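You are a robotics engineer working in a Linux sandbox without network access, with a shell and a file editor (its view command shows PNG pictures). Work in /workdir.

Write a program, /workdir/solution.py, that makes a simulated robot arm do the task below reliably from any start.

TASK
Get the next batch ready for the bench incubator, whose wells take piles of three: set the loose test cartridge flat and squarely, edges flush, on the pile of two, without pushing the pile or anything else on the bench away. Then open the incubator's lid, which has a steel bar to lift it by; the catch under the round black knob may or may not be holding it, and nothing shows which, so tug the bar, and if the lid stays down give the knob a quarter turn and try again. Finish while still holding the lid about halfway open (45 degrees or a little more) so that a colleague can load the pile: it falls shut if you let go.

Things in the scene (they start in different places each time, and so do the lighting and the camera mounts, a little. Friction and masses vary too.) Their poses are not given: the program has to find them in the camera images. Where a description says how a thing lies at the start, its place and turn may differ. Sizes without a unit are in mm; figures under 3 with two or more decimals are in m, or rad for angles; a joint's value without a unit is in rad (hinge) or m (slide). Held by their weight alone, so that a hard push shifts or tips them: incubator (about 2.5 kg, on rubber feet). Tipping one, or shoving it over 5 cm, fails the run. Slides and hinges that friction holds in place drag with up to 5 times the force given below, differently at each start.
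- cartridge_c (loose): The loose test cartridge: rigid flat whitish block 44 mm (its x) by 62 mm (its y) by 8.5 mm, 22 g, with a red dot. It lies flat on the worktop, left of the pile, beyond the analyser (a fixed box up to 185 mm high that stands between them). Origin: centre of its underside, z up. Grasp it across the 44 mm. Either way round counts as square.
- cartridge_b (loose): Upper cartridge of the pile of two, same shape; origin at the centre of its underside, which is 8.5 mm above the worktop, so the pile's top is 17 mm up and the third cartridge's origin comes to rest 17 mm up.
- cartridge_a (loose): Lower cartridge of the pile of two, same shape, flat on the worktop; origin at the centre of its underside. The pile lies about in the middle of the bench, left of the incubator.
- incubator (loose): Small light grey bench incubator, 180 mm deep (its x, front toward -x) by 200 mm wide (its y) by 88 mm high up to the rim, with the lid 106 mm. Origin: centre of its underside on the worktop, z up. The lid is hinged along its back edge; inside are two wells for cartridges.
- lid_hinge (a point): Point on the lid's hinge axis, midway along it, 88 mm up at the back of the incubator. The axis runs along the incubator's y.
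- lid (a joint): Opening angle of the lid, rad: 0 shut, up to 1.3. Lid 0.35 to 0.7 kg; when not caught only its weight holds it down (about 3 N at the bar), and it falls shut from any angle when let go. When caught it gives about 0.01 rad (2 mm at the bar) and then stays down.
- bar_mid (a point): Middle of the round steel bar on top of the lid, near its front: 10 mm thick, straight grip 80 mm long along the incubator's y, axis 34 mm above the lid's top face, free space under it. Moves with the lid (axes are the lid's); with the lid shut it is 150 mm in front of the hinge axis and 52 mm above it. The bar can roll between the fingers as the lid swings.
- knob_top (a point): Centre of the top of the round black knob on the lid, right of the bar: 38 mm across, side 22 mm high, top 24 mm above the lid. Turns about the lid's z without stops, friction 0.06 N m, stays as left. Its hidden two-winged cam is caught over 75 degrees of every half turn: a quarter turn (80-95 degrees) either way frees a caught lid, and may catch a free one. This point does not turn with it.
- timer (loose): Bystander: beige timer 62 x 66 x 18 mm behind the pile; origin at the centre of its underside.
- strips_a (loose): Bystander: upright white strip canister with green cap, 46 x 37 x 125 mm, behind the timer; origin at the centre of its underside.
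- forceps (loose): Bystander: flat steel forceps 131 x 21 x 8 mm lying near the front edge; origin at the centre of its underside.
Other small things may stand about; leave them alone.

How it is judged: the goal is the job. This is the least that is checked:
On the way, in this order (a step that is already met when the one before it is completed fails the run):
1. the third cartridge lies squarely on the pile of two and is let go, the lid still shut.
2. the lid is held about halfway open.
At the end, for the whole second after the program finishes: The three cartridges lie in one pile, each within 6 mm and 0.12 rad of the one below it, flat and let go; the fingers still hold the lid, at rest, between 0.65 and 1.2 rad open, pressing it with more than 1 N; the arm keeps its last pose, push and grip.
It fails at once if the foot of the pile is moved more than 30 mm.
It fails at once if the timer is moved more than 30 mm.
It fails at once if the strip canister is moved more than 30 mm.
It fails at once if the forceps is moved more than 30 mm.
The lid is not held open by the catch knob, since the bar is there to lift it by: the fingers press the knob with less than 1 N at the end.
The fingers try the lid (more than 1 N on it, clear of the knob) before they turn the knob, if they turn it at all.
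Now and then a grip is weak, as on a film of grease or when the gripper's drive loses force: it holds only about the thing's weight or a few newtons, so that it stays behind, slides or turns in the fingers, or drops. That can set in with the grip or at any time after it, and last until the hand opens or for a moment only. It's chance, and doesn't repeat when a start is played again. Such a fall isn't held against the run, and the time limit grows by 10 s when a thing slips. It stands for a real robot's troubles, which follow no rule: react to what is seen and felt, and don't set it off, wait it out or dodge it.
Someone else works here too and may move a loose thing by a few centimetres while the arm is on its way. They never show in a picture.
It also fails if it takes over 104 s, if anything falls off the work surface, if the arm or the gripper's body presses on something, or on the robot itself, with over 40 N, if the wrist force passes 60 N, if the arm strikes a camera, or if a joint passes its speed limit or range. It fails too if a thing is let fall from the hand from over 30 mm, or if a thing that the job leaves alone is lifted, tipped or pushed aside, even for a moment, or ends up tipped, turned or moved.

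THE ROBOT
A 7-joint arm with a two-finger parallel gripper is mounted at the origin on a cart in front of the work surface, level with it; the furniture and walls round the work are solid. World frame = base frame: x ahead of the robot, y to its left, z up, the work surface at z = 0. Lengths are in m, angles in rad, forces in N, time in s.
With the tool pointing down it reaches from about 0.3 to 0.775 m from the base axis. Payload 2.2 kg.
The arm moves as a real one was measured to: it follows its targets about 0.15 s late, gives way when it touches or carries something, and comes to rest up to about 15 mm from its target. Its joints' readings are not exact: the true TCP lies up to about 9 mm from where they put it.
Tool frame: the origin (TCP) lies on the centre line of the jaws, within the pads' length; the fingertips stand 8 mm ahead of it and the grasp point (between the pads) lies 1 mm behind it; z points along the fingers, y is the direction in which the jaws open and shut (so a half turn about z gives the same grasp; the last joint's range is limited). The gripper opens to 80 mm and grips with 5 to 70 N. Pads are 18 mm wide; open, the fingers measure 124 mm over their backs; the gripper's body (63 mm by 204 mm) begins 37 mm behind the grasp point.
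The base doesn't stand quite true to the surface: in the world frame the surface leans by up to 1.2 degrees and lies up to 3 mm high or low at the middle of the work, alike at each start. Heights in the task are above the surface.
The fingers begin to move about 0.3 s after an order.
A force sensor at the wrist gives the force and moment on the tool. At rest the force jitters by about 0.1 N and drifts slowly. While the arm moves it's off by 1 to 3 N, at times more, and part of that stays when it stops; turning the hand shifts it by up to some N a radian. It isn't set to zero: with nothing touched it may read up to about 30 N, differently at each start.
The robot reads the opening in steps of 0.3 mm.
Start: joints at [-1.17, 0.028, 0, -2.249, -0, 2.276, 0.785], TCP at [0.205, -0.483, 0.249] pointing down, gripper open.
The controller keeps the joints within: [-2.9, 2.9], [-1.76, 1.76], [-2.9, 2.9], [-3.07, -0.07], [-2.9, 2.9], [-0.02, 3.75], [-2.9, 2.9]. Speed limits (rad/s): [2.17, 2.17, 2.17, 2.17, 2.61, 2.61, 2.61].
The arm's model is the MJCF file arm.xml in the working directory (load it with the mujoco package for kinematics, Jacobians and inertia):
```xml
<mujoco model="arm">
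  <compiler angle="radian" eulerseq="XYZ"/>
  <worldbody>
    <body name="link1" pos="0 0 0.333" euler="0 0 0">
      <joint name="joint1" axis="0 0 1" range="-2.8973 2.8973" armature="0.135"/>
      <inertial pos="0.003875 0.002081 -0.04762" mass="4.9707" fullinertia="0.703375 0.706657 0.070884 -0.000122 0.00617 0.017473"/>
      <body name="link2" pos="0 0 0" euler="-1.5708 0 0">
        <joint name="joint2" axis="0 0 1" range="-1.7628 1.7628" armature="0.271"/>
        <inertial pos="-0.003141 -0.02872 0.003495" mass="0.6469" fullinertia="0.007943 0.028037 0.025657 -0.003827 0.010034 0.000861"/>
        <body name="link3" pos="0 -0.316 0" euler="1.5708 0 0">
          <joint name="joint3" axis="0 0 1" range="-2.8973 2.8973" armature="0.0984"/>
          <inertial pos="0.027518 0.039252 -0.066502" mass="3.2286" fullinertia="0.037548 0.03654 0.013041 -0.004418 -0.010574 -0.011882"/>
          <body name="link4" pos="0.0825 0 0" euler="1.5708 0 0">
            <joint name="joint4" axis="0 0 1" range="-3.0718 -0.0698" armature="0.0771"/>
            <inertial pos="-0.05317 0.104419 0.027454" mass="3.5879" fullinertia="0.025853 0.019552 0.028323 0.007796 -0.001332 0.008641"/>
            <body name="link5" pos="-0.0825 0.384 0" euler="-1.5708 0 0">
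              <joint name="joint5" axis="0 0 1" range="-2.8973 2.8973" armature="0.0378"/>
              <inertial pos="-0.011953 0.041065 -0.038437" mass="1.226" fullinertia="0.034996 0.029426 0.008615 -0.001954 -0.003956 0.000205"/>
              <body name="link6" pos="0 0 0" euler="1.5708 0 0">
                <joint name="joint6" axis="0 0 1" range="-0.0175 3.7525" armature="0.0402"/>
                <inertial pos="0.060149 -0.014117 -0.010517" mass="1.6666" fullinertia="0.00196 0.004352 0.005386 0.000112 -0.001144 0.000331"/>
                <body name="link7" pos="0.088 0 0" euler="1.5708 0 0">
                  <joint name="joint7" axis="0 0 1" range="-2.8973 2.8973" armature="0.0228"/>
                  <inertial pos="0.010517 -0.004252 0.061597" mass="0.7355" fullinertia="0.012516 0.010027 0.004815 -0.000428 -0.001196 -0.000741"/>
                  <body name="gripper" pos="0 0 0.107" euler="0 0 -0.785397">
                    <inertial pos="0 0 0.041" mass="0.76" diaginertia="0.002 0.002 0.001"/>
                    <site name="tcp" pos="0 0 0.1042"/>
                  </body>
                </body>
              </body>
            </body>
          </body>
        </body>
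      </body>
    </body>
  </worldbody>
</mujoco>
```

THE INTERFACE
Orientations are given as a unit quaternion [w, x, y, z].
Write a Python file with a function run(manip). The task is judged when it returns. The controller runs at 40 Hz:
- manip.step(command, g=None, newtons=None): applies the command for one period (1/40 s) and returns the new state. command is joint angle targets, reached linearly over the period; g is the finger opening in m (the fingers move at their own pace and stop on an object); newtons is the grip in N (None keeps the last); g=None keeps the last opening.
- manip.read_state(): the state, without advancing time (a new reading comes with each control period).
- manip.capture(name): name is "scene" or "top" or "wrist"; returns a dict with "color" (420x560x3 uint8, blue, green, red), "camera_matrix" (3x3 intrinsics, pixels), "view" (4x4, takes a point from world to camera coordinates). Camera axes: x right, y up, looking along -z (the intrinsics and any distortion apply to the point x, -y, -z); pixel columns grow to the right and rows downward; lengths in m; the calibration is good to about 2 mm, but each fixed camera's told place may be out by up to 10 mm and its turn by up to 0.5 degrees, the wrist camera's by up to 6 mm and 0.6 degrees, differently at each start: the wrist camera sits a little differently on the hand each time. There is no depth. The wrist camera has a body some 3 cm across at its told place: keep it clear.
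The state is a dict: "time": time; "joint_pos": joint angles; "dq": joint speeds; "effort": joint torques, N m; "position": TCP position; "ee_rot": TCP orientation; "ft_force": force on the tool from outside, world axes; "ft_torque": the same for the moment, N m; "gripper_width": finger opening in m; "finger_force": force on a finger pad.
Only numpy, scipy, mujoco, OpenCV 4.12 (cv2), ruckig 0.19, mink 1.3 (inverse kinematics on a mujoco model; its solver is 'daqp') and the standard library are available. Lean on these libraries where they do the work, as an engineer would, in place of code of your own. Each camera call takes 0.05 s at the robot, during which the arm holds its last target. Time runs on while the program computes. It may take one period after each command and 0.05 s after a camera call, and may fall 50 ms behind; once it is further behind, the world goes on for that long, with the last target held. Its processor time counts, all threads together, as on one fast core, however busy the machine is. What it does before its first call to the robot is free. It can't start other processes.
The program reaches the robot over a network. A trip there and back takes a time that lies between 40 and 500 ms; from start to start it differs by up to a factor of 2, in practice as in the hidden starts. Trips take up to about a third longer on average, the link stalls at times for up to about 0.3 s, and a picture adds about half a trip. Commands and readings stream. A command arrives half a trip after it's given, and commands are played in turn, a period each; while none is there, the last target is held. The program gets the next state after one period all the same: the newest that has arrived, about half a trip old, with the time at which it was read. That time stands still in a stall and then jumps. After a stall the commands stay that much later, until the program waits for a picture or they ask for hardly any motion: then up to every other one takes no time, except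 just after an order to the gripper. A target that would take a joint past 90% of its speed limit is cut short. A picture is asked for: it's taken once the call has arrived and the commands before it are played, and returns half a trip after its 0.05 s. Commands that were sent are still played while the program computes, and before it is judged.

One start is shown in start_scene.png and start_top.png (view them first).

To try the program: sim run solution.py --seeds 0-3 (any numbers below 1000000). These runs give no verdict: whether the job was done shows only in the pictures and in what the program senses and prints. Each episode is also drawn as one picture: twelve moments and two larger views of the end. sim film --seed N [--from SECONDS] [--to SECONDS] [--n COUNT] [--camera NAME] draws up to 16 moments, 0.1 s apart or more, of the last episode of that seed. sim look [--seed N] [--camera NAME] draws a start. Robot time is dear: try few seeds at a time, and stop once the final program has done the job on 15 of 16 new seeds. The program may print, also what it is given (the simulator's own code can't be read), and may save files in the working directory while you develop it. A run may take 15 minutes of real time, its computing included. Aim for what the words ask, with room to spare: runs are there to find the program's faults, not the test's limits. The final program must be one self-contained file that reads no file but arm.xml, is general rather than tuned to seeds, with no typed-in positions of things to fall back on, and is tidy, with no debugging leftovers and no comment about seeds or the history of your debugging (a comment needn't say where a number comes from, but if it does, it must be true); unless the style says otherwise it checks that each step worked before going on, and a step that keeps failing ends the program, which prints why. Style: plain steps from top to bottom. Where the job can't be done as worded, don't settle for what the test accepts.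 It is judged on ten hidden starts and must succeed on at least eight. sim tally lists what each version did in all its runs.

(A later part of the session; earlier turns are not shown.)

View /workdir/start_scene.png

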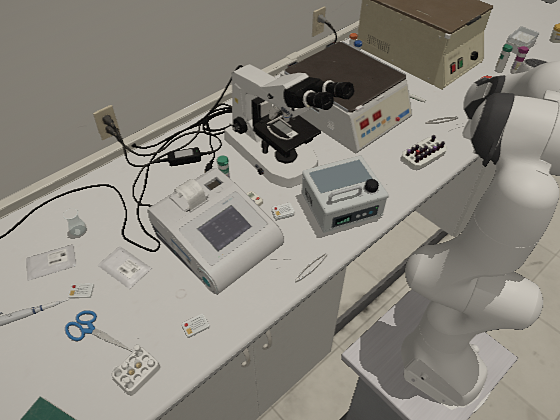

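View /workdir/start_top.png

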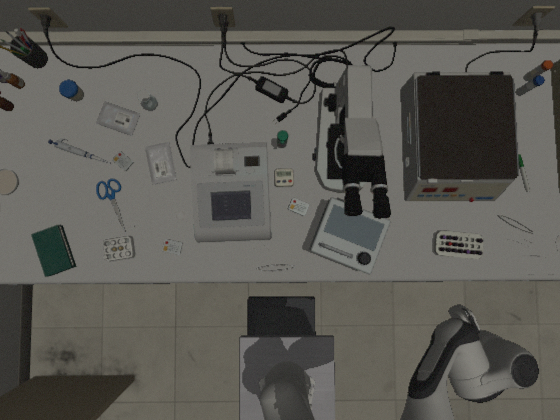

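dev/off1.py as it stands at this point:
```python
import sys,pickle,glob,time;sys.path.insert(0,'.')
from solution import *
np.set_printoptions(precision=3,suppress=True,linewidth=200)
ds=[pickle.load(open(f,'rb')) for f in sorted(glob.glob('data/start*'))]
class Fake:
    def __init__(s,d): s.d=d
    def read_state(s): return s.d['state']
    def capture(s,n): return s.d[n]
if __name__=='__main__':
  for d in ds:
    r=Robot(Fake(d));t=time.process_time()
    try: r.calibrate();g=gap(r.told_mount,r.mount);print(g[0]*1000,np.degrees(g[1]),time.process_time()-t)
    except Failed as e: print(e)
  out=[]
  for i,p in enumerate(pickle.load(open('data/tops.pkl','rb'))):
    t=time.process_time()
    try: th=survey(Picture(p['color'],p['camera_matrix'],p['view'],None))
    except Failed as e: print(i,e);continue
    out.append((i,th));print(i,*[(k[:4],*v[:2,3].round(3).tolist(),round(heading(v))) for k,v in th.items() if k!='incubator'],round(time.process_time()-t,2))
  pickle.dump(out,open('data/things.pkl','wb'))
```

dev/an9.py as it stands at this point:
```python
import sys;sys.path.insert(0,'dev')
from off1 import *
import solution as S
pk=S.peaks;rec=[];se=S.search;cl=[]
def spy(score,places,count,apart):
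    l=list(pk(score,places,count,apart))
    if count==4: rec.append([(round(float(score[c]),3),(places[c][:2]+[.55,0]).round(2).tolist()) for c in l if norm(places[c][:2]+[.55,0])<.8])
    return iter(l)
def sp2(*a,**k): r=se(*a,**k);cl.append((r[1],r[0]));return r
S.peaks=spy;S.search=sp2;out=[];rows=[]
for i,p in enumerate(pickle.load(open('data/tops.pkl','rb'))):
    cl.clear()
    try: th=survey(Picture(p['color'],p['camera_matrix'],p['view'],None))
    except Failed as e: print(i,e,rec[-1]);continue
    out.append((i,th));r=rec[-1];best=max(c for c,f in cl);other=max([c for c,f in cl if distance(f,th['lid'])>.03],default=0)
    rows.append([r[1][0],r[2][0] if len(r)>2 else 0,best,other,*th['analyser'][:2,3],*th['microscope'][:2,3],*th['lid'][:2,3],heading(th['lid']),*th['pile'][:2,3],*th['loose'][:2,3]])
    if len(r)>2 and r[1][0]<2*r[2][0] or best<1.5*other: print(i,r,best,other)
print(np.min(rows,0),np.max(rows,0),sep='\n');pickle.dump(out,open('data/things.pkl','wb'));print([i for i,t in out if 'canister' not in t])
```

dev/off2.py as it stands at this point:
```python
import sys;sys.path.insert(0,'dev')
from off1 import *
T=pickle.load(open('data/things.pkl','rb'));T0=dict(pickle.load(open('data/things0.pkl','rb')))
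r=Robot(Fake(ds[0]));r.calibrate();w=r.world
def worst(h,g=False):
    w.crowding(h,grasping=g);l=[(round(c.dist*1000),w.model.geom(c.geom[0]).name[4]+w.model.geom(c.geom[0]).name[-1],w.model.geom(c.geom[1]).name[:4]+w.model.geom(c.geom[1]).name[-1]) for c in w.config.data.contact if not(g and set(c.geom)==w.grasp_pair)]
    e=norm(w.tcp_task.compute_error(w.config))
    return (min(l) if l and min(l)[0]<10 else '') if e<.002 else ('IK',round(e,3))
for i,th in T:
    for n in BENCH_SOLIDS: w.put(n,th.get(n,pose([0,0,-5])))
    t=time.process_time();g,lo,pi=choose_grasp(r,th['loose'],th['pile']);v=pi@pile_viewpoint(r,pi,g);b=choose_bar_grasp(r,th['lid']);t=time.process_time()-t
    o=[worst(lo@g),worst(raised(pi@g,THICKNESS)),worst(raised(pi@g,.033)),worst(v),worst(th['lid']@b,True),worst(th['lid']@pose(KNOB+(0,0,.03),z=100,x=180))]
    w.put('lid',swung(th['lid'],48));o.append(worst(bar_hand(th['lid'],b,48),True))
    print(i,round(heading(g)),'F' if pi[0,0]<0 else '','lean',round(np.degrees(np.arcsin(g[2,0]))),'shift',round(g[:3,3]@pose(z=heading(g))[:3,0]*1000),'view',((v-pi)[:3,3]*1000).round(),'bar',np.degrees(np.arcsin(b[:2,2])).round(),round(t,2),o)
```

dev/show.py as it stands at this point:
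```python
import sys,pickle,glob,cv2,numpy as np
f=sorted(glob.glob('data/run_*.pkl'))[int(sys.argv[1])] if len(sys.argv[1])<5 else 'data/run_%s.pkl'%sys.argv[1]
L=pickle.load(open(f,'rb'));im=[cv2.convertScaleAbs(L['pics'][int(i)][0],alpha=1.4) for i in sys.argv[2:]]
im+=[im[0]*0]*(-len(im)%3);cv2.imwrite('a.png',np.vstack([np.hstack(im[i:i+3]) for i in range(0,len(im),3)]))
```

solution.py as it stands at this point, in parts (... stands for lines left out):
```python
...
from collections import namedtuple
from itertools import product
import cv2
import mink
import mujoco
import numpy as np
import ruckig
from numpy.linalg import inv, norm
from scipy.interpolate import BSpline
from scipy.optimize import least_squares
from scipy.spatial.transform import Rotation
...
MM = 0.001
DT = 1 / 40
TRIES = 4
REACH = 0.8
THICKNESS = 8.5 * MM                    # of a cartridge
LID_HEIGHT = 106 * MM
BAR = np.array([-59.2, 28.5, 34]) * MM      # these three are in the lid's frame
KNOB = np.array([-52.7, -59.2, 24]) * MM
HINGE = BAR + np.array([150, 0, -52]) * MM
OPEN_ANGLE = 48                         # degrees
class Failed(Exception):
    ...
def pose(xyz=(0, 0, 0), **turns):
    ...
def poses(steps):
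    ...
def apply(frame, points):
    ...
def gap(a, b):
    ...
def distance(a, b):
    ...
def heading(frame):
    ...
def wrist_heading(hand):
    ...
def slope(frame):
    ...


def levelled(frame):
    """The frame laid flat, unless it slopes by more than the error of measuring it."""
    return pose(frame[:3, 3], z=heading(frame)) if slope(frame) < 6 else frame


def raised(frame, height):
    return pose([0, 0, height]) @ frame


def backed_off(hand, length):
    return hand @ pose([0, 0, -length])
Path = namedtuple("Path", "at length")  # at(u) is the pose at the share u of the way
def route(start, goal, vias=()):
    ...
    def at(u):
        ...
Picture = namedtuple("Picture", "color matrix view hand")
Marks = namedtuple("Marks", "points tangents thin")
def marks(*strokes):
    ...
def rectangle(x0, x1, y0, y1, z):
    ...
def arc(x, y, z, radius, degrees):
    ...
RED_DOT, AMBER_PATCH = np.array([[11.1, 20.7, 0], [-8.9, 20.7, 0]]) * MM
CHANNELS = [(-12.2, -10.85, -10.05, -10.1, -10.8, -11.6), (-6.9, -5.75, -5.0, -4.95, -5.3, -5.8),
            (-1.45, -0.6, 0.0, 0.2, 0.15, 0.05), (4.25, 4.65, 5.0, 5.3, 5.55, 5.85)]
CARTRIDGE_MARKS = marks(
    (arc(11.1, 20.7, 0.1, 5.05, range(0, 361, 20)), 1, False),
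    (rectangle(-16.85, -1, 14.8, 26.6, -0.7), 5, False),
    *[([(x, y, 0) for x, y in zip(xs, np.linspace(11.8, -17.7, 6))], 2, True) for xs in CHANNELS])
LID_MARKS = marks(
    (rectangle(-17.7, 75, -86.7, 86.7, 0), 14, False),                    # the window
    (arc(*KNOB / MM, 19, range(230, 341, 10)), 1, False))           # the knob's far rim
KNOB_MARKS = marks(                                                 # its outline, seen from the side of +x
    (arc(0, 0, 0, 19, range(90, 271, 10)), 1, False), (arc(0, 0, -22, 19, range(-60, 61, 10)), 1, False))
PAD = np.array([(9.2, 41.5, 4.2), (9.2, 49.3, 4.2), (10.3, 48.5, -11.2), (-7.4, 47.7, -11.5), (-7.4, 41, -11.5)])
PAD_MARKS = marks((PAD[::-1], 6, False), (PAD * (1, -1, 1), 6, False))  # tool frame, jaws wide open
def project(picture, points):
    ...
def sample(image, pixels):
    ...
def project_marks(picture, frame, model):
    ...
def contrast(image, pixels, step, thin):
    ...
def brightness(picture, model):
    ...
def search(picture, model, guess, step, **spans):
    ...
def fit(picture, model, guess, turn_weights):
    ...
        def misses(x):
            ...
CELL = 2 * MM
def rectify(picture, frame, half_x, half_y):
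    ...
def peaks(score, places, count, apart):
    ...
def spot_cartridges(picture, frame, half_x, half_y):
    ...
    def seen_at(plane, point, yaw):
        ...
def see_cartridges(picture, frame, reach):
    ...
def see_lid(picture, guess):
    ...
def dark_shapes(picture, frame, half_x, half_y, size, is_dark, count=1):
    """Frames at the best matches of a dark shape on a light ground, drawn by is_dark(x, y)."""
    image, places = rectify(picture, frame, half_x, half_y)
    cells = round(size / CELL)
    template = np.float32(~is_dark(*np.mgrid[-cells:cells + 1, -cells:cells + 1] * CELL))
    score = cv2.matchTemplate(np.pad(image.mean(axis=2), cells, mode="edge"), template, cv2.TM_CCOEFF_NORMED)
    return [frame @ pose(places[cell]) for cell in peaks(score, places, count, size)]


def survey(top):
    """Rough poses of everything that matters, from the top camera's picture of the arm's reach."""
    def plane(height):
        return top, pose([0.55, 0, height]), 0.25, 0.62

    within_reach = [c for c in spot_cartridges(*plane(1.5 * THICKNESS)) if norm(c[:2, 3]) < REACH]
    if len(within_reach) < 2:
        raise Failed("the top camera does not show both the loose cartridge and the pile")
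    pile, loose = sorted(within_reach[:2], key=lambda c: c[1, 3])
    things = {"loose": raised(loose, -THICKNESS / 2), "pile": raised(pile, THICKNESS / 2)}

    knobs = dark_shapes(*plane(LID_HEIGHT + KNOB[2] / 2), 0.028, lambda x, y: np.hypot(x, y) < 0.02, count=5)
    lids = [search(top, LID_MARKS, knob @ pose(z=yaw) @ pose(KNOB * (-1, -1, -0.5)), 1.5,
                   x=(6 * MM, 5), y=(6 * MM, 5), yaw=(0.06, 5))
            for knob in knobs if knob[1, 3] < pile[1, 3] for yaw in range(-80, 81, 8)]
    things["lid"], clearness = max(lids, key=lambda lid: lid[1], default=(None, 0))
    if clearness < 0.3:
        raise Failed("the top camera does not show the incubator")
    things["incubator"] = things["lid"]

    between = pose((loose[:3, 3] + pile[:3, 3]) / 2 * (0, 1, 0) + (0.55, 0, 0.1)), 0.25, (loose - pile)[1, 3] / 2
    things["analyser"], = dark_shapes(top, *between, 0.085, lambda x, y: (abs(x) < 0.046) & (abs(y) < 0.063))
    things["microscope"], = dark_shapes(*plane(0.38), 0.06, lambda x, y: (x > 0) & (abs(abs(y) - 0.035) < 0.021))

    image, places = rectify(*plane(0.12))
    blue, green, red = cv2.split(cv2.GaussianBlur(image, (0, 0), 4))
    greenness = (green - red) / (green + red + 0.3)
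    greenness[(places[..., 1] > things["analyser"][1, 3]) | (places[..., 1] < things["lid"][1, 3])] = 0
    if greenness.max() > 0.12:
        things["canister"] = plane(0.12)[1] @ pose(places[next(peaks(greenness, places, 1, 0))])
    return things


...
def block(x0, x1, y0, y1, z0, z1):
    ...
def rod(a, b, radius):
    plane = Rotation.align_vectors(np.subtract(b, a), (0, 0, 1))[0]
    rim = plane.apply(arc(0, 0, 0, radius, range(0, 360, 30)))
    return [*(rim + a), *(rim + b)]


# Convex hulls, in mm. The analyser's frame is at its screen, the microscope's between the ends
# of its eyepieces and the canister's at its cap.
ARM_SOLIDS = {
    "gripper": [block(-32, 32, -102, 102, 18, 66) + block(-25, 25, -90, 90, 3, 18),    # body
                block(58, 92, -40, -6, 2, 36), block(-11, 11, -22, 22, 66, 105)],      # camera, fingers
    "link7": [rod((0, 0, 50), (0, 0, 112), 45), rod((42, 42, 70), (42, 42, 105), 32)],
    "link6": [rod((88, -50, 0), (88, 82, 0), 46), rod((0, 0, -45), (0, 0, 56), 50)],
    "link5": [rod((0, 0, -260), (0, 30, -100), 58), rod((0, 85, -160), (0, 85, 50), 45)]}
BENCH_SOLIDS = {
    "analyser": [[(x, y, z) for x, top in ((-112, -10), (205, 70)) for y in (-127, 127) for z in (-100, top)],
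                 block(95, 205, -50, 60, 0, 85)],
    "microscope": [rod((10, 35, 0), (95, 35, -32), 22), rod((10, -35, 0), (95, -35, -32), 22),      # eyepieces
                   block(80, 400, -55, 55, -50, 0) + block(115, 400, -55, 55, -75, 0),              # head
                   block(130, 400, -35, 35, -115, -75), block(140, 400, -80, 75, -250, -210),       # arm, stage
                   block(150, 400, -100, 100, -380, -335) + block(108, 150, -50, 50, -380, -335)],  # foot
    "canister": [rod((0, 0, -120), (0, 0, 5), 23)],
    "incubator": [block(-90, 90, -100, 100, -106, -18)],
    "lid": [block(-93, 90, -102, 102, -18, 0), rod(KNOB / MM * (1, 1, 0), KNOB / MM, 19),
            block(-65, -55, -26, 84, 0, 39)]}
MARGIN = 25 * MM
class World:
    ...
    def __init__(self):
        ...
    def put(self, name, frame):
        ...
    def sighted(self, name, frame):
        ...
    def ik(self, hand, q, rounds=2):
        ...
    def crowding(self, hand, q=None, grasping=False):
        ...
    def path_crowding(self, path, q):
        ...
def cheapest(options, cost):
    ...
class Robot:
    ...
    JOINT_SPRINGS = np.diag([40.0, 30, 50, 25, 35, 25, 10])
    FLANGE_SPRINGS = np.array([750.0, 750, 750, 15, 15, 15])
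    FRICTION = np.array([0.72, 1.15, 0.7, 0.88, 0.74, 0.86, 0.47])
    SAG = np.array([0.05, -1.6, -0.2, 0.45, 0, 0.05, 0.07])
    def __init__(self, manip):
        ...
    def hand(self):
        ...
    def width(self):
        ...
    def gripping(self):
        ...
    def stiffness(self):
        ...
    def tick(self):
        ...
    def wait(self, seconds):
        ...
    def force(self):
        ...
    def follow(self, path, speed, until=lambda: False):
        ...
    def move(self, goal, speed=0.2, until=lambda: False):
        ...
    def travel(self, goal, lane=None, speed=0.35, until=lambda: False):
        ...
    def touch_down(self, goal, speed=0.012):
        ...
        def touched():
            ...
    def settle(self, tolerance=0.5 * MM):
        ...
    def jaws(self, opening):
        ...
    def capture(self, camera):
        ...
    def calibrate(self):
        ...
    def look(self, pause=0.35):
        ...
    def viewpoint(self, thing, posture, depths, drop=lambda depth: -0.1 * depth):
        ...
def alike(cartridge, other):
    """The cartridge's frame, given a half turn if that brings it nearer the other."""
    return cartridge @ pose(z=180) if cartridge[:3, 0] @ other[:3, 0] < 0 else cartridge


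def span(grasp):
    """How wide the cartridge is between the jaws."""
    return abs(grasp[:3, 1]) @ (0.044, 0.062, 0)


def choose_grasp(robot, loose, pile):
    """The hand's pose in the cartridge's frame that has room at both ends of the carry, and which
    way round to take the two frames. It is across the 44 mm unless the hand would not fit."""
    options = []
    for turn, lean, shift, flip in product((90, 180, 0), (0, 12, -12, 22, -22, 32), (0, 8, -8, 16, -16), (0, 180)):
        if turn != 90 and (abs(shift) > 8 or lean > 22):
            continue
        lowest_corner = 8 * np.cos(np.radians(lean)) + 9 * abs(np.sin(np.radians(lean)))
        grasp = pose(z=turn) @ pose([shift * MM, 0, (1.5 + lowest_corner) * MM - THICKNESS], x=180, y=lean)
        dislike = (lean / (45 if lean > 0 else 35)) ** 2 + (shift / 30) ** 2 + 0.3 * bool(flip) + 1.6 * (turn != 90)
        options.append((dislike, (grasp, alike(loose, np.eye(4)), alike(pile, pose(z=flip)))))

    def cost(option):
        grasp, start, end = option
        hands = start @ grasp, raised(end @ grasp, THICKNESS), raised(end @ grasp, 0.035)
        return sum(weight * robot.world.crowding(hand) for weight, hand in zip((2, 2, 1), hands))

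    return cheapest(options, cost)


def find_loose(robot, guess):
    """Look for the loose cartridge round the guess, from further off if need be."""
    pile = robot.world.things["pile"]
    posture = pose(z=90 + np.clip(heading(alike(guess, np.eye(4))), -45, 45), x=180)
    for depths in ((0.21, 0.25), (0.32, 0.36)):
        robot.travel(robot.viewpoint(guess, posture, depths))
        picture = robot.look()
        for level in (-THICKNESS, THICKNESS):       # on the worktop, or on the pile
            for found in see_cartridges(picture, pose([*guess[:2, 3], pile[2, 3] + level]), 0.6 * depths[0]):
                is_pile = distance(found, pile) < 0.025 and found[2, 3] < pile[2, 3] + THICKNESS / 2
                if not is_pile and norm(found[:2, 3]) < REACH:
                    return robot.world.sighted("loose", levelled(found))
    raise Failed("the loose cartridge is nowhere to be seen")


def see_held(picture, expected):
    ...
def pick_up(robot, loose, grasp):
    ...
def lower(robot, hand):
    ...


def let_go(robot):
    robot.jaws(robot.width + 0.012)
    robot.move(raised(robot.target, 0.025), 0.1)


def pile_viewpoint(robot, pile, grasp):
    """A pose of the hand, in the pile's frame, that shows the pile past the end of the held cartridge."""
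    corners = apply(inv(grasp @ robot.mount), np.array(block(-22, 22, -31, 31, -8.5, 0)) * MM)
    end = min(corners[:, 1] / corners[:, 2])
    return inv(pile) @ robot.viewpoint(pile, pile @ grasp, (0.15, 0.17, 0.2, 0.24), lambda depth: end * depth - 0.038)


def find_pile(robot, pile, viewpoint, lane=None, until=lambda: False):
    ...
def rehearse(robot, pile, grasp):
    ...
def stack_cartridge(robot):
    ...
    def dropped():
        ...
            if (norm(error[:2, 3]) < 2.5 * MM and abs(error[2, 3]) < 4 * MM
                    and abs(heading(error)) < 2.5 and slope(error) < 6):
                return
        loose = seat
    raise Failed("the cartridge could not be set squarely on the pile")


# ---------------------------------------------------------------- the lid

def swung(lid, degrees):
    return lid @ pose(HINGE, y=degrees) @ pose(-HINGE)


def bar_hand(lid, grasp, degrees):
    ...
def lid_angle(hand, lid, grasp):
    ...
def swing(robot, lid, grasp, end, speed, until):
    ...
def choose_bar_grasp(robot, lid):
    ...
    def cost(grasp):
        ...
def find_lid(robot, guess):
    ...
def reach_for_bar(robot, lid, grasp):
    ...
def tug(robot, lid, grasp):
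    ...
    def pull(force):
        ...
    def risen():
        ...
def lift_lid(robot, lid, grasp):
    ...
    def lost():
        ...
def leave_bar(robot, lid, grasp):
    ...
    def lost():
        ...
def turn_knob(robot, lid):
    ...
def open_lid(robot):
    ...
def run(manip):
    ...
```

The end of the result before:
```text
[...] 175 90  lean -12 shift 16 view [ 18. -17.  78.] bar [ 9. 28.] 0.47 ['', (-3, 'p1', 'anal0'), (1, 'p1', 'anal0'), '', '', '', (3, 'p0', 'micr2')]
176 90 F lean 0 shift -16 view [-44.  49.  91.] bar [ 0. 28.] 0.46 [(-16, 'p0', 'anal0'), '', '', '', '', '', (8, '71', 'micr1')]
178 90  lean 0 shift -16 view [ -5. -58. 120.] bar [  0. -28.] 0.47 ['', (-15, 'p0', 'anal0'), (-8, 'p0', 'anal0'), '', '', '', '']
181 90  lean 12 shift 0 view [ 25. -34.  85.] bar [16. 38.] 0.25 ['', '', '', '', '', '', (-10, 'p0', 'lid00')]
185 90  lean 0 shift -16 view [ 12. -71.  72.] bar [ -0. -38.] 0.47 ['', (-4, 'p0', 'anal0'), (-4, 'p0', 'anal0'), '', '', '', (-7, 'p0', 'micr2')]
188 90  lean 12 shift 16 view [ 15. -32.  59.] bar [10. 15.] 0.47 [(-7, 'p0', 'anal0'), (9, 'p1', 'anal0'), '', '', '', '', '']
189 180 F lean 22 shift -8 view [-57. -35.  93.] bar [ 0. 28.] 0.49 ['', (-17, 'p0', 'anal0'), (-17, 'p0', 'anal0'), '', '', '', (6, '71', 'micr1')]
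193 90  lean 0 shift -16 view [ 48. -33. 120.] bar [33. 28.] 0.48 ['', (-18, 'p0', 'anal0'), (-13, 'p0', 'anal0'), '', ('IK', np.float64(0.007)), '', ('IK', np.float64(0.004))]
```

```bash
cd /workdir; cat > dev/probe.py <<'E'

def run(manip):
    np.set_printoptions(precision=4,suppress=True)
    r=Robot(manip);r.calibrate()
    for n,f in survey(r.capture("top")).items(): r.world.put(n,f)
    print(r.world.things['analyser'][:3,3]);r.opening=0.02
    def probe(p,h,d,back=.012):
        s=pose(p,z=h,x=180);r.travel(raised(s,.1));r.move(s);r.wait(.3);f=r.force()
        hit=r.move(pose(d)@s,.015,lambda:norm(r.state['ft_force']-f)>3);r.wait(.4);r.world.crowding(r.hand)
        print(p,h,hit,r.state['position'],r.state['ft_force']-f,[(round(c.dist*1000),r.world.model.geom(c.geom[0]).name,r.world.model.geom(c.geom[1]).name) for c in r.world.config.data.contact])
        r.move(s);r.move(raised(s,.1))
    probe((.52,0,.03),-90,(0,.05,0))
    probe((.36,.24,.025),90,(.06,0,0))
    probe((.365,.27,.025),50,(.06,0,0))
    probe((.56,.355,.025),90,(0,-.05,0))
    probe((.62,.40,.025),120,(0,-.06,0))
E
cat solution.py dev/probe.py > dev/p.py; sim run dev/p.py --seeds 0; python3 - <<'E'
import sys;sys.path.insert(0,'dev')
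from off1 import *
import solution as S
se=S.search;cl=[]
def sp2(*a,**k): r=se(*a,**k);cl.append(r);return r
S.search=sp2;p=ds[0]['top'];survey(Picture(p['color'],p['camera_matrix'],p['view'],None))
for f,c in sorted(cl,key=lambda r:-r[1])[:6]: print(c,f[:3,3],heading(f))
E
```

```text
seed 0: ran (40.16 s, 0.28 s of it while the program computed)
  peaks (forces smoothed over 0.04 s; joint_speed as a share of its limit): {'wrist_N': 7.86, 'joint_speed': 0.51}
  printed:
    [0.592 0.18  0.1  ]
    (0.52, 0, 0.03) -90 True [0.5207 0.0357 0.0272] [ 0.4626 -3.5648  0.1152] [(15, 'link70', 'analyser0'), (-15, 'gripper0', 'analyser0'), (6, 'gripper2', 'analyser0')]
    (0.36, 0.24, 0.025) 90 True [0.3776 0.2412 0.0262] [-6.2002 -0.9503  4.0753] [(0, 'gripper0', 'analyser0')]
    (0.365, 0.27, 0.025) 50 True [0.3941 0.2711 0.026 ] [-5.8311 -0.7926  4.5534] [(-13, 'gripper0', 'analyser0')]
    (0.56, 0.355, 0.025) 90 True [0.5601 0.3284 0.0239] [ 0.2995  5.6968 -0.0712] [(3, 'link70', 'analyser0'), (-1, 'link71', 'analyser0'), (-12, 'gripper0', 'analyser0'), (10, 'gripper2', 'analyser0')]
    (0.62, 0.4, 0.025) 120 True [0.6215 0.3604 0.024 ] [ 0.9383  4.3509 -0.2007] [(10, 'link70', 'analyser0'), (-25, 'gripper0', 'analyser0')]
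seed 0 drawn, picture: /workdir/pics/film_25_0.png
1 run
0.7993152 [ 0.487 -0.242  0.106] -31.999999999999993
0.784938 [ 0.671 -0.228  0.106] 4.562253229215061
0.768766 [ 0.486 -0.239  0.106] -27.43774677078494
0.7194011 [ 0.672 -0.236  0.106] 3.4377467707849396
0.5691038 [ 0.677 -0.24   0.106] -8.0
0.52112865 [ 0.658 -0.232  0.106] 12.56225322921506
```

```bash
cd /workdir; python3 - <<'E'
s=open('/workdir/solution.py').read()
def rep(a,b,n=1):
    global s
    assert s.count(a)==n,(s.count(a),a)
    s=s.replace(a,b)
rep("[block(-32, 32, -102, 102, 18, 66) + block(-25, 25, -90, 90, 3, 18),    # body","[block(-32, 32, -32, 32, 0, 66) + block(-17, 17, -102, 102, 8, 66),     # body")
rep("for y in (-127, 127)","for y in (-115, 120)")
rep('''"""Frames at the best matches of a dark shape on a light ground, drawn by is_dark(x, y)."""''','''"""The best matches, as (frame, score), of a dark shape on a light ground, drawn by is_dark(x, y)."""''')
rep("return [frame @ pose(places[cell]) for cell in peaks(score, places, count, size)]","return [(frame @ pose(places[cell]), score[cell]) for cell in peaks(score, places, count, size)]")
a=s.index('    lids = [search(top');b=s.index('    things["incubator"]')
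s=s[:a]+'''    lids = []
    for (knob, roundness), yaw in product(knobs, range(-80, 81, 8)):
        if knob[1, 3] < pile[1, 3]:
            lid, clearness = search(top, LID_MARKS, knob @ pose(z=yaw) @ pose(KNOB * (-1, -1, -0.5)), 1.5,
                                    x=(6 * MM, 5), y=(6 * MM, 5), yaw=(0.06, 5))
            lids.append((lid, clearness * roundness ** 2))
    things["lid"], likeness = max(lids, key=lambda lid: lid[1], default=(None, 0))
    if likeness < 0.15:
        raise Failed("the top camera does not show the incubator")
'''+s[b:]
a=s.index('    between = pose(');b=s.index('    image, places = rectify(*plane(0.12))')
s=s[:a]+'''    between = top, pose([0.55, (loose + pile)[1, 3] / 2, 0.1]), 0.25, (loose - pile)[1, 3] / 2
    screens = dark_shapes(*between, 0.085, lambda x, y: (abs(x) < 0.046) & (abs(y) < 0.063))
    eyepieces = dark_shapes(*plane(0.38), 0.06, lambda x, y: (x > 0) & (abs(abs(y) - 0.035) < 0.021))
    things["analyser"], things["microscope"] = screens[0][0], eyepieces[0][0]

'''+s[b:]
rep("(0, 8, -8, 16, -16), (0, 180)):\n        if turn != 90 and (abs(shift) > 8 or lean > 22):","(0, 8, -8, 15, -15), (0, 180)):\n        if turn != 90 and abs(shift) > 8:")
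open('/workdir/solution.py','w').write(s)
s=open('/workdir/dev/an9.py').read()
rep("def sp2(*a,**k): r=se(*a,**k);cl.append((r[1],r[0]));return r","def sp2(*a,**k): r=se(*a,**k);cl.append((r[1]*sys._getframe(1).f_locals['roundness']**2,r[0]));return r")
open('/workdir/dev/an9.py','w').write(s)
E
python3 dev/an9.py; python3 dev/off2.py > dev/plan.txt; awk '{print $2}' dev/plan.txt | sort | uniq -c; grep -c " F " dev/plan.txt; grep "(-[0-9]*, '..', '\(anal\|incu\|lid\|cani\|micr[345]\)\|IK', np.float64(0.0[1-9]" dev/plan.txt | cut -c1-220; grep -c "(-[0-9]*, '..', 'micr[012]" dev/plan.txt
```

```text
93 [(0.241, [0.45, 0.41]), (0.221, [0.46, 0.09])] 0.51252925 0.37248346
[  0.138   0.      0.487   0.171   0.574   0.17    0.52   -0.196   0.434  -0.367 -41.719   0.404  -0.152   0.378   0.266]
[ 0.335  0.084  0.823  0.394  0.598  0.19   0.548 -0.174  0.551 -0.143  3.438  0.658  0.118  0.614  0.48 ]
[2, 10, 78, 132, 170, 174]
      8 0
     15 180
    171 90
27
17 180  lean -22 shift 8 view [-8. 27. 64.] bar [ 0. 28.] 0.96 [('IK', np.float64(0.003)), (-6, 'p2', 'micr5'), (-2, 'p1', 'lid00'), '', '', '', '']
68 180  lean 12 shift 8 view [ -9.  24. 137.] bar [ 0. 38.] 0.53 [(9, 'p0', 'anal0'), (-4, '70', 'micr4'), (-26, 'p0', 'micr4'), '', '', '', (8, 'p0', 'lid00')]
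109 180  lean -12 shift 8 view [-25.  21.  99.] bar [ 0. 15.] 0.79 ['', (-16, 'p0', 'anal0'), (-16, 'p0', 'anal0'), '', '', '', '']
131 90  lean 0 shift 0 view [ 19.  35. 143.] bar [ -0. -38.] 0.55 ['', (-3, 'p0', 'cani0'), (-3, 'p0', 'cani0'), '', '', '', (3, 'p0', 'micr2')]
134 90 F lean 12 shift 0 view [-25.  39. 142.] bar [ 0. 28.] 0.58 ['', (-5, 'p1', 'cani0'), (7, 'p1', 'cani0'), '', '', '', '']
136 90 F lean 0 shift -15 view [-30.  30. 103.] bar [10. -0.] 0.36 ['', (-2, 'p1', 'cani0'), (-2, 'p1', 'cani0'), '', '', '', '']
160 90 F lean 0 shift 8 view [11. 36. 66.] bar [18. 28.] 0.81 [(-21, 'p0', 'anal0'), (-2, 'p1', 'lid00'), '', '', '', '', (0, 'p0', 'lid00')]
163 90 F lean 12 shift 0 view [-10.  45. 142.] bar [10. 15.] 0.81 [(0, 'p0', 'anal0'), (2, 'p0', 'micr4'), (-22, 'p0', 'micr4'), '', '', '', '']
164 90 F lean 0 shift 15 view [-25.   1. 101.] bar [ 0. 15.] 0.72 ['', (-6, 'p0', 'cani0'), (-6, 'p0', 'cani0'), '', '', '', '']
176 90 F lean 0 shift -8 view [-40.  38.  87.] bar [ 0. 28.] 0.51 [(-16, 'p0', 'anal0'), '', '', '', '', '', (8, '71', 'micr1')]
189 90 F lean 12 shift -15 view [-37.  65. 146.] bar [ 0. 28.] 0.68 ['', (-5, 'p0', 'cani0'), (-5, 'p0', 'cani0'), '', '', '', (6, '71', 'micr1')]
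1
```

```bash
cd /workdir; python3 - <<'E'
s=open('/workdir/solution.py').read()
def rep(a,b,n=1):
    global s
    assert s.count(a)==n,(s.count(a),a)
    s=s.replace(a,b)
a=s.index('def choose_grasp');b=s.index('def find_loose')
s=s[:a]+'''def way_round(world, loose, grasp):
    """The loose cartridge's frame, taken the way round that suits the grasp, and its crowding."""
    frames = loose, loose @ pose(z=180)
    best = cheapest([(abs(wrist_heading(f @ grasp) - 100) / 400, f) for f in frames], lambda f: world.crowding(f @ grasp))
    return best, world.crowding(best @ grasp)


def choose_grasp(world, present=None):
    """The hand's pose in the cartridge's frame that has room at both ends of the carry. It is across
    the 44 mm unless the hand would not fit. The present grasp is kept while it will do."""
    options = [] if present is None else [(-1.5, present)]
    for (turn, dislike), lean, shift in product(((90, 0), (270, 0.3), (180, 3), (0, 3.3)),
                                                (0, 12, -12, 22, -22, 32), (0, 8, -8, 15, -15)):
        lowest_corner = 8 * np.cos(np.radians(lean)) + 9 * abs(np.sin(np.radians(lean)))
        grasp = pose(z=turn) @ pose([shift * MM, 0, (1.5 + lowest_corner) * MM - THICKNESS], x=180, y=lean)
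        if abs(shift) < 10 or span(grasp) < 0.05:
            options.append((dislike + (lean / (45 if lean > 0 else 35)) ** 2 + (shift / 30) ** 2, grasp))

    def cost(grasp):
        hand = world.things["pile"] @ grasp
        return (2 * way_round(world, world.things["loose"], grasp)[1]
                + 2 * world.crowding(raised(hand, THICKNESS)) + world.crowding(raised(hand, 0.035)))

    return cheapest(options, cost)


'''+s[b:]
rep('''def find_loose(robot, guess):
    """Look for the loose cartridge round the guess, from further off if need be."""
    pile = robot.world.things["pile"]
''','''def find_loose(robot):
    """Look for the loose cartridge where it is thought to be, from further off if need be."""
    guess, pile = robot.world.things["loose"], robot.world.things["pile"]
''')
a=s.index('def pile_viewpoint');b=s.index('# ---------------------------------------------------------------- the lid')
s=s[:a]+'''def pile_viewpoint(robot, grasp):
    """A pose of the hand, in the pile's frame, that shows the pile past the end of the held cartridge."""
    pile = robot.world.things["pile"]
    corners = apply(inv(grasp @ robot.mount), np.array(block(-22, 22, -31, 31, -8.5, 0)) * MM)
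    end = min(corners[:, 1] / corners[:, 2])
    return inv(pile) @ robot.viewpoint(pile, pile @ grasp, (0.15, 0.17, 0.2, 0.24), lambda depth: end * depth - 0.038)


def find_pile(robot, viewpoint, lane=None, until=lambda: False):
    """Look at the pile, and again if it was not where it was thought to be.
    Returns its pose, or None if until() cut the way short."""
    pile = robot.world.things["pile"]
    for _ in range(TRIES):
        if robot.travel(pile @ viewpoint, lane, 0.22 if lane else 0.35, until):
            return None
        lane = None
        found = [c for c in see_cartridges(robot.look(), pile, 0.1) if abs(c[2, 3] - pile[2, 3]) < 0.018]
        if not found:
            pile = pose(-0.025 * robot.target[:3, 0] * (1, 1, 0)) @ pile    # behind the held one, perhaps
            continue
        expected, pile = pile, robot.world.sighted("pile", alike(levelled(found[0]), pile))
        if distance(expected, pile) < 0.025:
            return pile
    raise Failed("the pile is nowhere to be seen")


def rehearse(robot, grasp):
    """With the hand empty, see the pile from where it will be seen with the cartridge held, then from
    just above the place of setting down. The difference takes out the errors of the joints' readings.
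    Returns the grasp (another if it had no room), the viewpoint and the correction for that view."""
    robot.opening = 0.08
    for _ in range(TRIES):
        viewpoint = pile_viewpoint(robot, grasp)
        pile = find_pile(robot, viewpoint)
        planned, grasp = grasp, choose_grasp(robot.world, grasp)
        if grasp is not planned:
            continue
        robot.follow(route(robot.target, raised(pile @ grasp, 0.022), [raised(pile @ grasp, 0.05)[:3, 3]]), 0.2)
        near = see_cartridges(robot.settle(4 * MM), pile, 0.06)
        robot.move(raised(pile @ grasp, 0.045))
        if near and distance(near[0], pile) < 9 * MM:
            return grasp, viewpoint, inv(pile) @ alike(levelled(near[0]), pile)
    raise Failed("the pile cannot be made out from close by")


def line_up(robot, seat, held, dropped):
    """Bring the held cartridge to rest just above the seat, by where it now sits in the hand.
    Returns its pose in the hand, or None if that is lost."""
    for height in (0.025, 0.008, 0.008):
        robot.move(raised(seat @ inv(held), height), 0.12, dropped)
        before, held = held, see_held(robot.settle() if height < 0.01 else robot.look(0.1), held)
        if dropped() or held is None:
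            return None
        if height < 0.01 and distance(before, held) < 0.6 * MM:
            break
    return held


def lies_squarely(picture, pile):
    expected = raised(pile, THICKNESS)
    found = see_cartridges(picture, expected, 0.1)
    if not found:
        return False
    error = inv(expected) @ alike(found[0], expected)
    print(f"the cartridge lies {norm(error[:2, 3]) / MM:.1f} mm and {abs(heading(error)):.1f} degrees off the pile")
    return norm(error[:2, 3]) < 2.5 * MM and abs(error[2, 3]) < 4 * MM and abs(heading(error)) < 2.5 and slope(error) < 6


def stack_cartridge(robot):
    """Step 1: set the loose cartridge squarely on the pile."""
    world = robot.world
    grasp, viewpoint, correction = rehearse(robot, choose_grasp(world))
    lane = world.things["analyser"][0, 3] - 0.175   # over bare worktop, where a fallen cartridge can be fetched

    def dropped():
        return robot.width < 0.035

    for _ in range(TRIES + 1):
        # Pick it up, by another grasp if it lies where the planned one has no room.
        find_loose(robot)
        planned, grasp = grasp, choose_grasp(world, grasp)
        if grasp is not planned:
            grasp, viewpoint, correction = rehearse(robot, grasp)
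            find_loose(robot)
        if span(grasp) > 0.05:
            print("the hand has no room across the 44 mm; gripping across the 62 mm")
        loose, _ = way_round(world, world.things["loose"], grasp)
        held = pick_up(robot, loose, grasp)
        if held is None:
            print("the cartridge moved or did not come up well; trying again")
            continue

        # Carry it over and line it up.
        pile = find_pile(robot, viewpoint, lane if distance(loose, world.things["pile"]) > 0.15 else None, dropped)
        seen_from = robot.target
        if pile is not None:
            seat = raised(pile @ correction, THICKNESS)
            held = line_up(robot, seat, held, dropped)
        if dropped():
            print("the cartridge slipped out of the fingers; fetching it")
            world.put("loose", pose([*robot.hand[:2, 3], THICKNESS]))
            robot.opening = 0.064
            robot.move(raised(robot.target, 0.02))
            continue
        if held is None:
            print("the cartridge turned in the fingers; putting it down to grip it afresh")
            robot.move(raised(robot.target, 0.03))
            robot.travel(raised(loose @ grasp, 0.05), lane, 0.22)
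            if not robot.touch_down(raised(loose @ grasp, 0.005), 0.02):
                lower(robot, loose @ grasp)
            let_go(robot)
            continue

        # Set it down, and check it from where the pile was seen.
        lower(robot, seat @ inv(held))
        let_go(robot)
        robot.move(seen_from)
        if lies_squarely(robot.look(), pile):
            return
        world.put("loose", seat)
    raise Failed("the cartridge could not be set squarely on the pile")


'''+s[b:]
rep('''    things = {"loose": raised(loose, -THICKNESS / 2), "pile": raised(pile, THICKNESS / 2)}
''','''    pile, loose = (search(top, CARTRIDGE_MARKS, c, 1, x=(3 * MM, 7), y=(3 * MM, 7), yaw=(0.2, 13))[0]
                   for c in (pile, loose))
    things = {"loose": raised(loose, -THICKNESS / 2), "pile": alike(raised(pile, THICKNESS / 2), np.eye(4))}
''')
a=s.index('def alike');b=s.index('def span');al=s[a:b];s=s[:a]+s[b:]
rep('def raised(',al+'def raised(')
rep('''"""The cartridge's frame, given a half turn if that brings it nearer the other."""''','''"""A cartridge's frame, given a half turn if that brings it nearer the other."""''')
open('/workdir/solution.py','w').write(s)
s=open('dev/off2.py').read()
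rep("g,lo,pi=choose_grasp(r,th['loose'],th['pile'])","w.things['loose']=th['loose'];pi=w.things['pile']=th['pile'];g=choose_grasp(w);lo=way_round(w,th['loose'],g)[0]");rep("pile_viewpoint(r,pi,g)","pile_viewpoint(r,g)")
open('dev/off2.py','w').write(s)
s=open('dev/an9.py').read();rep("f_locals['roundness']","f_locals.get('roundness',0)");open('dev/an9.py','w').write(s)
E
python3 - <<'E'
import sys,re;sys.path.insert(0,'dev')
from off1 import *
for f in sorted(glob.glob('data/run_*.pkl')):
    L=pickle.load(open(f,'rb'));th=survey(Picture(*L['pics'][1]));e=[x for x in L['events'] if 'see_cart' in x]
    print(round(heading(th['pile']),1),round(heading(th['loose']),1),e[0][-16:],e[2][-16:])
E
python3 dev/an9.py; python3 dev/off2.py > dev/plan.txt; awk '{print $2}' dev/plan.txt | sort | uniq -c; grep "(-[0-9]*, '..', '\(anal\|incu\|lid\|cani\|micr[345]\)\|IK', np.float64(0.0[1-9]" dev/plan.txt | cut -c1-220
```

```text
1.9 3.8  [0.6 0.4 3.9]]  0.  -0.6  3.7]] 
-15.7 56.2     0.  -16.8]]  0.   0.  55.4]] 
-21.9 28.1    -0.  -20.7]]  0.  -0.  30.6]] 
10.0 2.4 0.  -0.   9.1]]  0.  -0.   9.2]] 
23.8 26.2 0.  -0.  23.1]]  0.   0.  25.5]] 
3.8 30.0 .8] [0. 0. 4.]]  0.  -0.  30.5]] 
26.2 8.1 0.  -0.  26.8]]   [0.  0.  6.6]] 
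1.9 41.9 0.  -0.   2.3]]  0.   0.  37.2]] 
93 [(0.241, [0.45, 0.41]), (0.221, [0.46, 0.09])] 0.51252925 0.37248346
[  0.138   0.      0.487   0.171   0.574   0.17    0.52   -0.196   0.434  -0.367 -41.719   0.406  -0.153   0.379   0.266]
[ 0.335  0.084  0.823  0.394  0.598  0.19   0.548 -0.174  0.551 -0.143  3.438  0.658  0.116  0.613  0.481]
[2, 10, 78, 132, 170, 174]
     22 -90
      1 0
     15 180
    156 90
17 180  lean -12 shift 8 view [-14.  29.  75.] bar [ 0. 28.] 0.79 [('IK', np.float64(0.004)), (-5, 'p2', 'micr5'), (-10, '60', 'micr0'), ('IK', np.float64(0.002)), '', '', '']
36 -90  lean 0 shift 15 view [-25.   5. 101.] bar [10. -0.] 0.57 ['', (-5, 'p0', 'cani0'), (-5, 'p0', 'cani0'), '', '', '', '']
68 90  lean 0 shift 15 view [ 13.  30. 136.] bar [ 0. 38.] 1.01 ['', (-20, 'p0', 'cani0'), (-20, 'p0', 'cani0'), '', '', '', (8, 'p0', 'lid00')]
109 180  lean -12 shift 8 view [-25.  21.  99.] bar [ 0. 15.] 0.61 ['', (-16, 'p0', 'anal0'), (-16, 'p0', 'anal0'), '', '', '', '']
131 90  lean 0 shift 0 view [ 17.  36. 143.] bar [ -0. -38.] 0.55 ['', (-7, 'p0', 'cani0'), (-7, 'p0', 'cani0'), '', '', '', (3, 'p0', 'micr2')]
134 -90  lean 12 shift 8 view [-27.  21.  81.] bar [ 0. 28.] 0.51 ['', (-14, 'p1', 'cani0'), (6, 'p1', 'cani0'), '', '', '', '']
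160 90  lean 12 shift -15 view [-36. -53.  75.] bar [18. 28.] 0.58 [(-9, 'p0', 'anal0'), '', '', '', '', '', (0, 'p0', 'lid00')]
163 -90  lean 12 shift -15 view [  1.  75. 146.] bar [10. 15.] 0.59 [(6, 'p1', 'anal0'), (1, 'p0', 'micr4'), (-23, 'p0', 'micr4'), '', '', '', '']
164 -90  lean 0 shift 15 view [-25.   2. 101.] bar [ 0. 15.] 0.55 ['', (-2, 'p0', 'cani0'), (-2, 'p0', 'cani0'), '', '', '', '']
174 90  lean -22 shift 15 view [ 46.  58. 119.] bar [20. -0.] 0.57 ['', (4, '71', 'micr4'), (-5, 'p0', 'micr4'), '', '', '', '']
176 -90  lean 0 shift -15 view [-44.  48.  91.] bar [ 0. 28.] 0.56 [(-14, 'p0', 'anal0'), '', '', '', '', '', (8, '71', 'micr1')]
189 -90  lean 12 shift -15 view [-37.  65. 146.] bar [ 0. 28.] 0.52 ['', (-8, 'p0', 'cani0'), (-8, 'p0', 'cani0'), '', '', '', (6, '71', 'micr1')]
```

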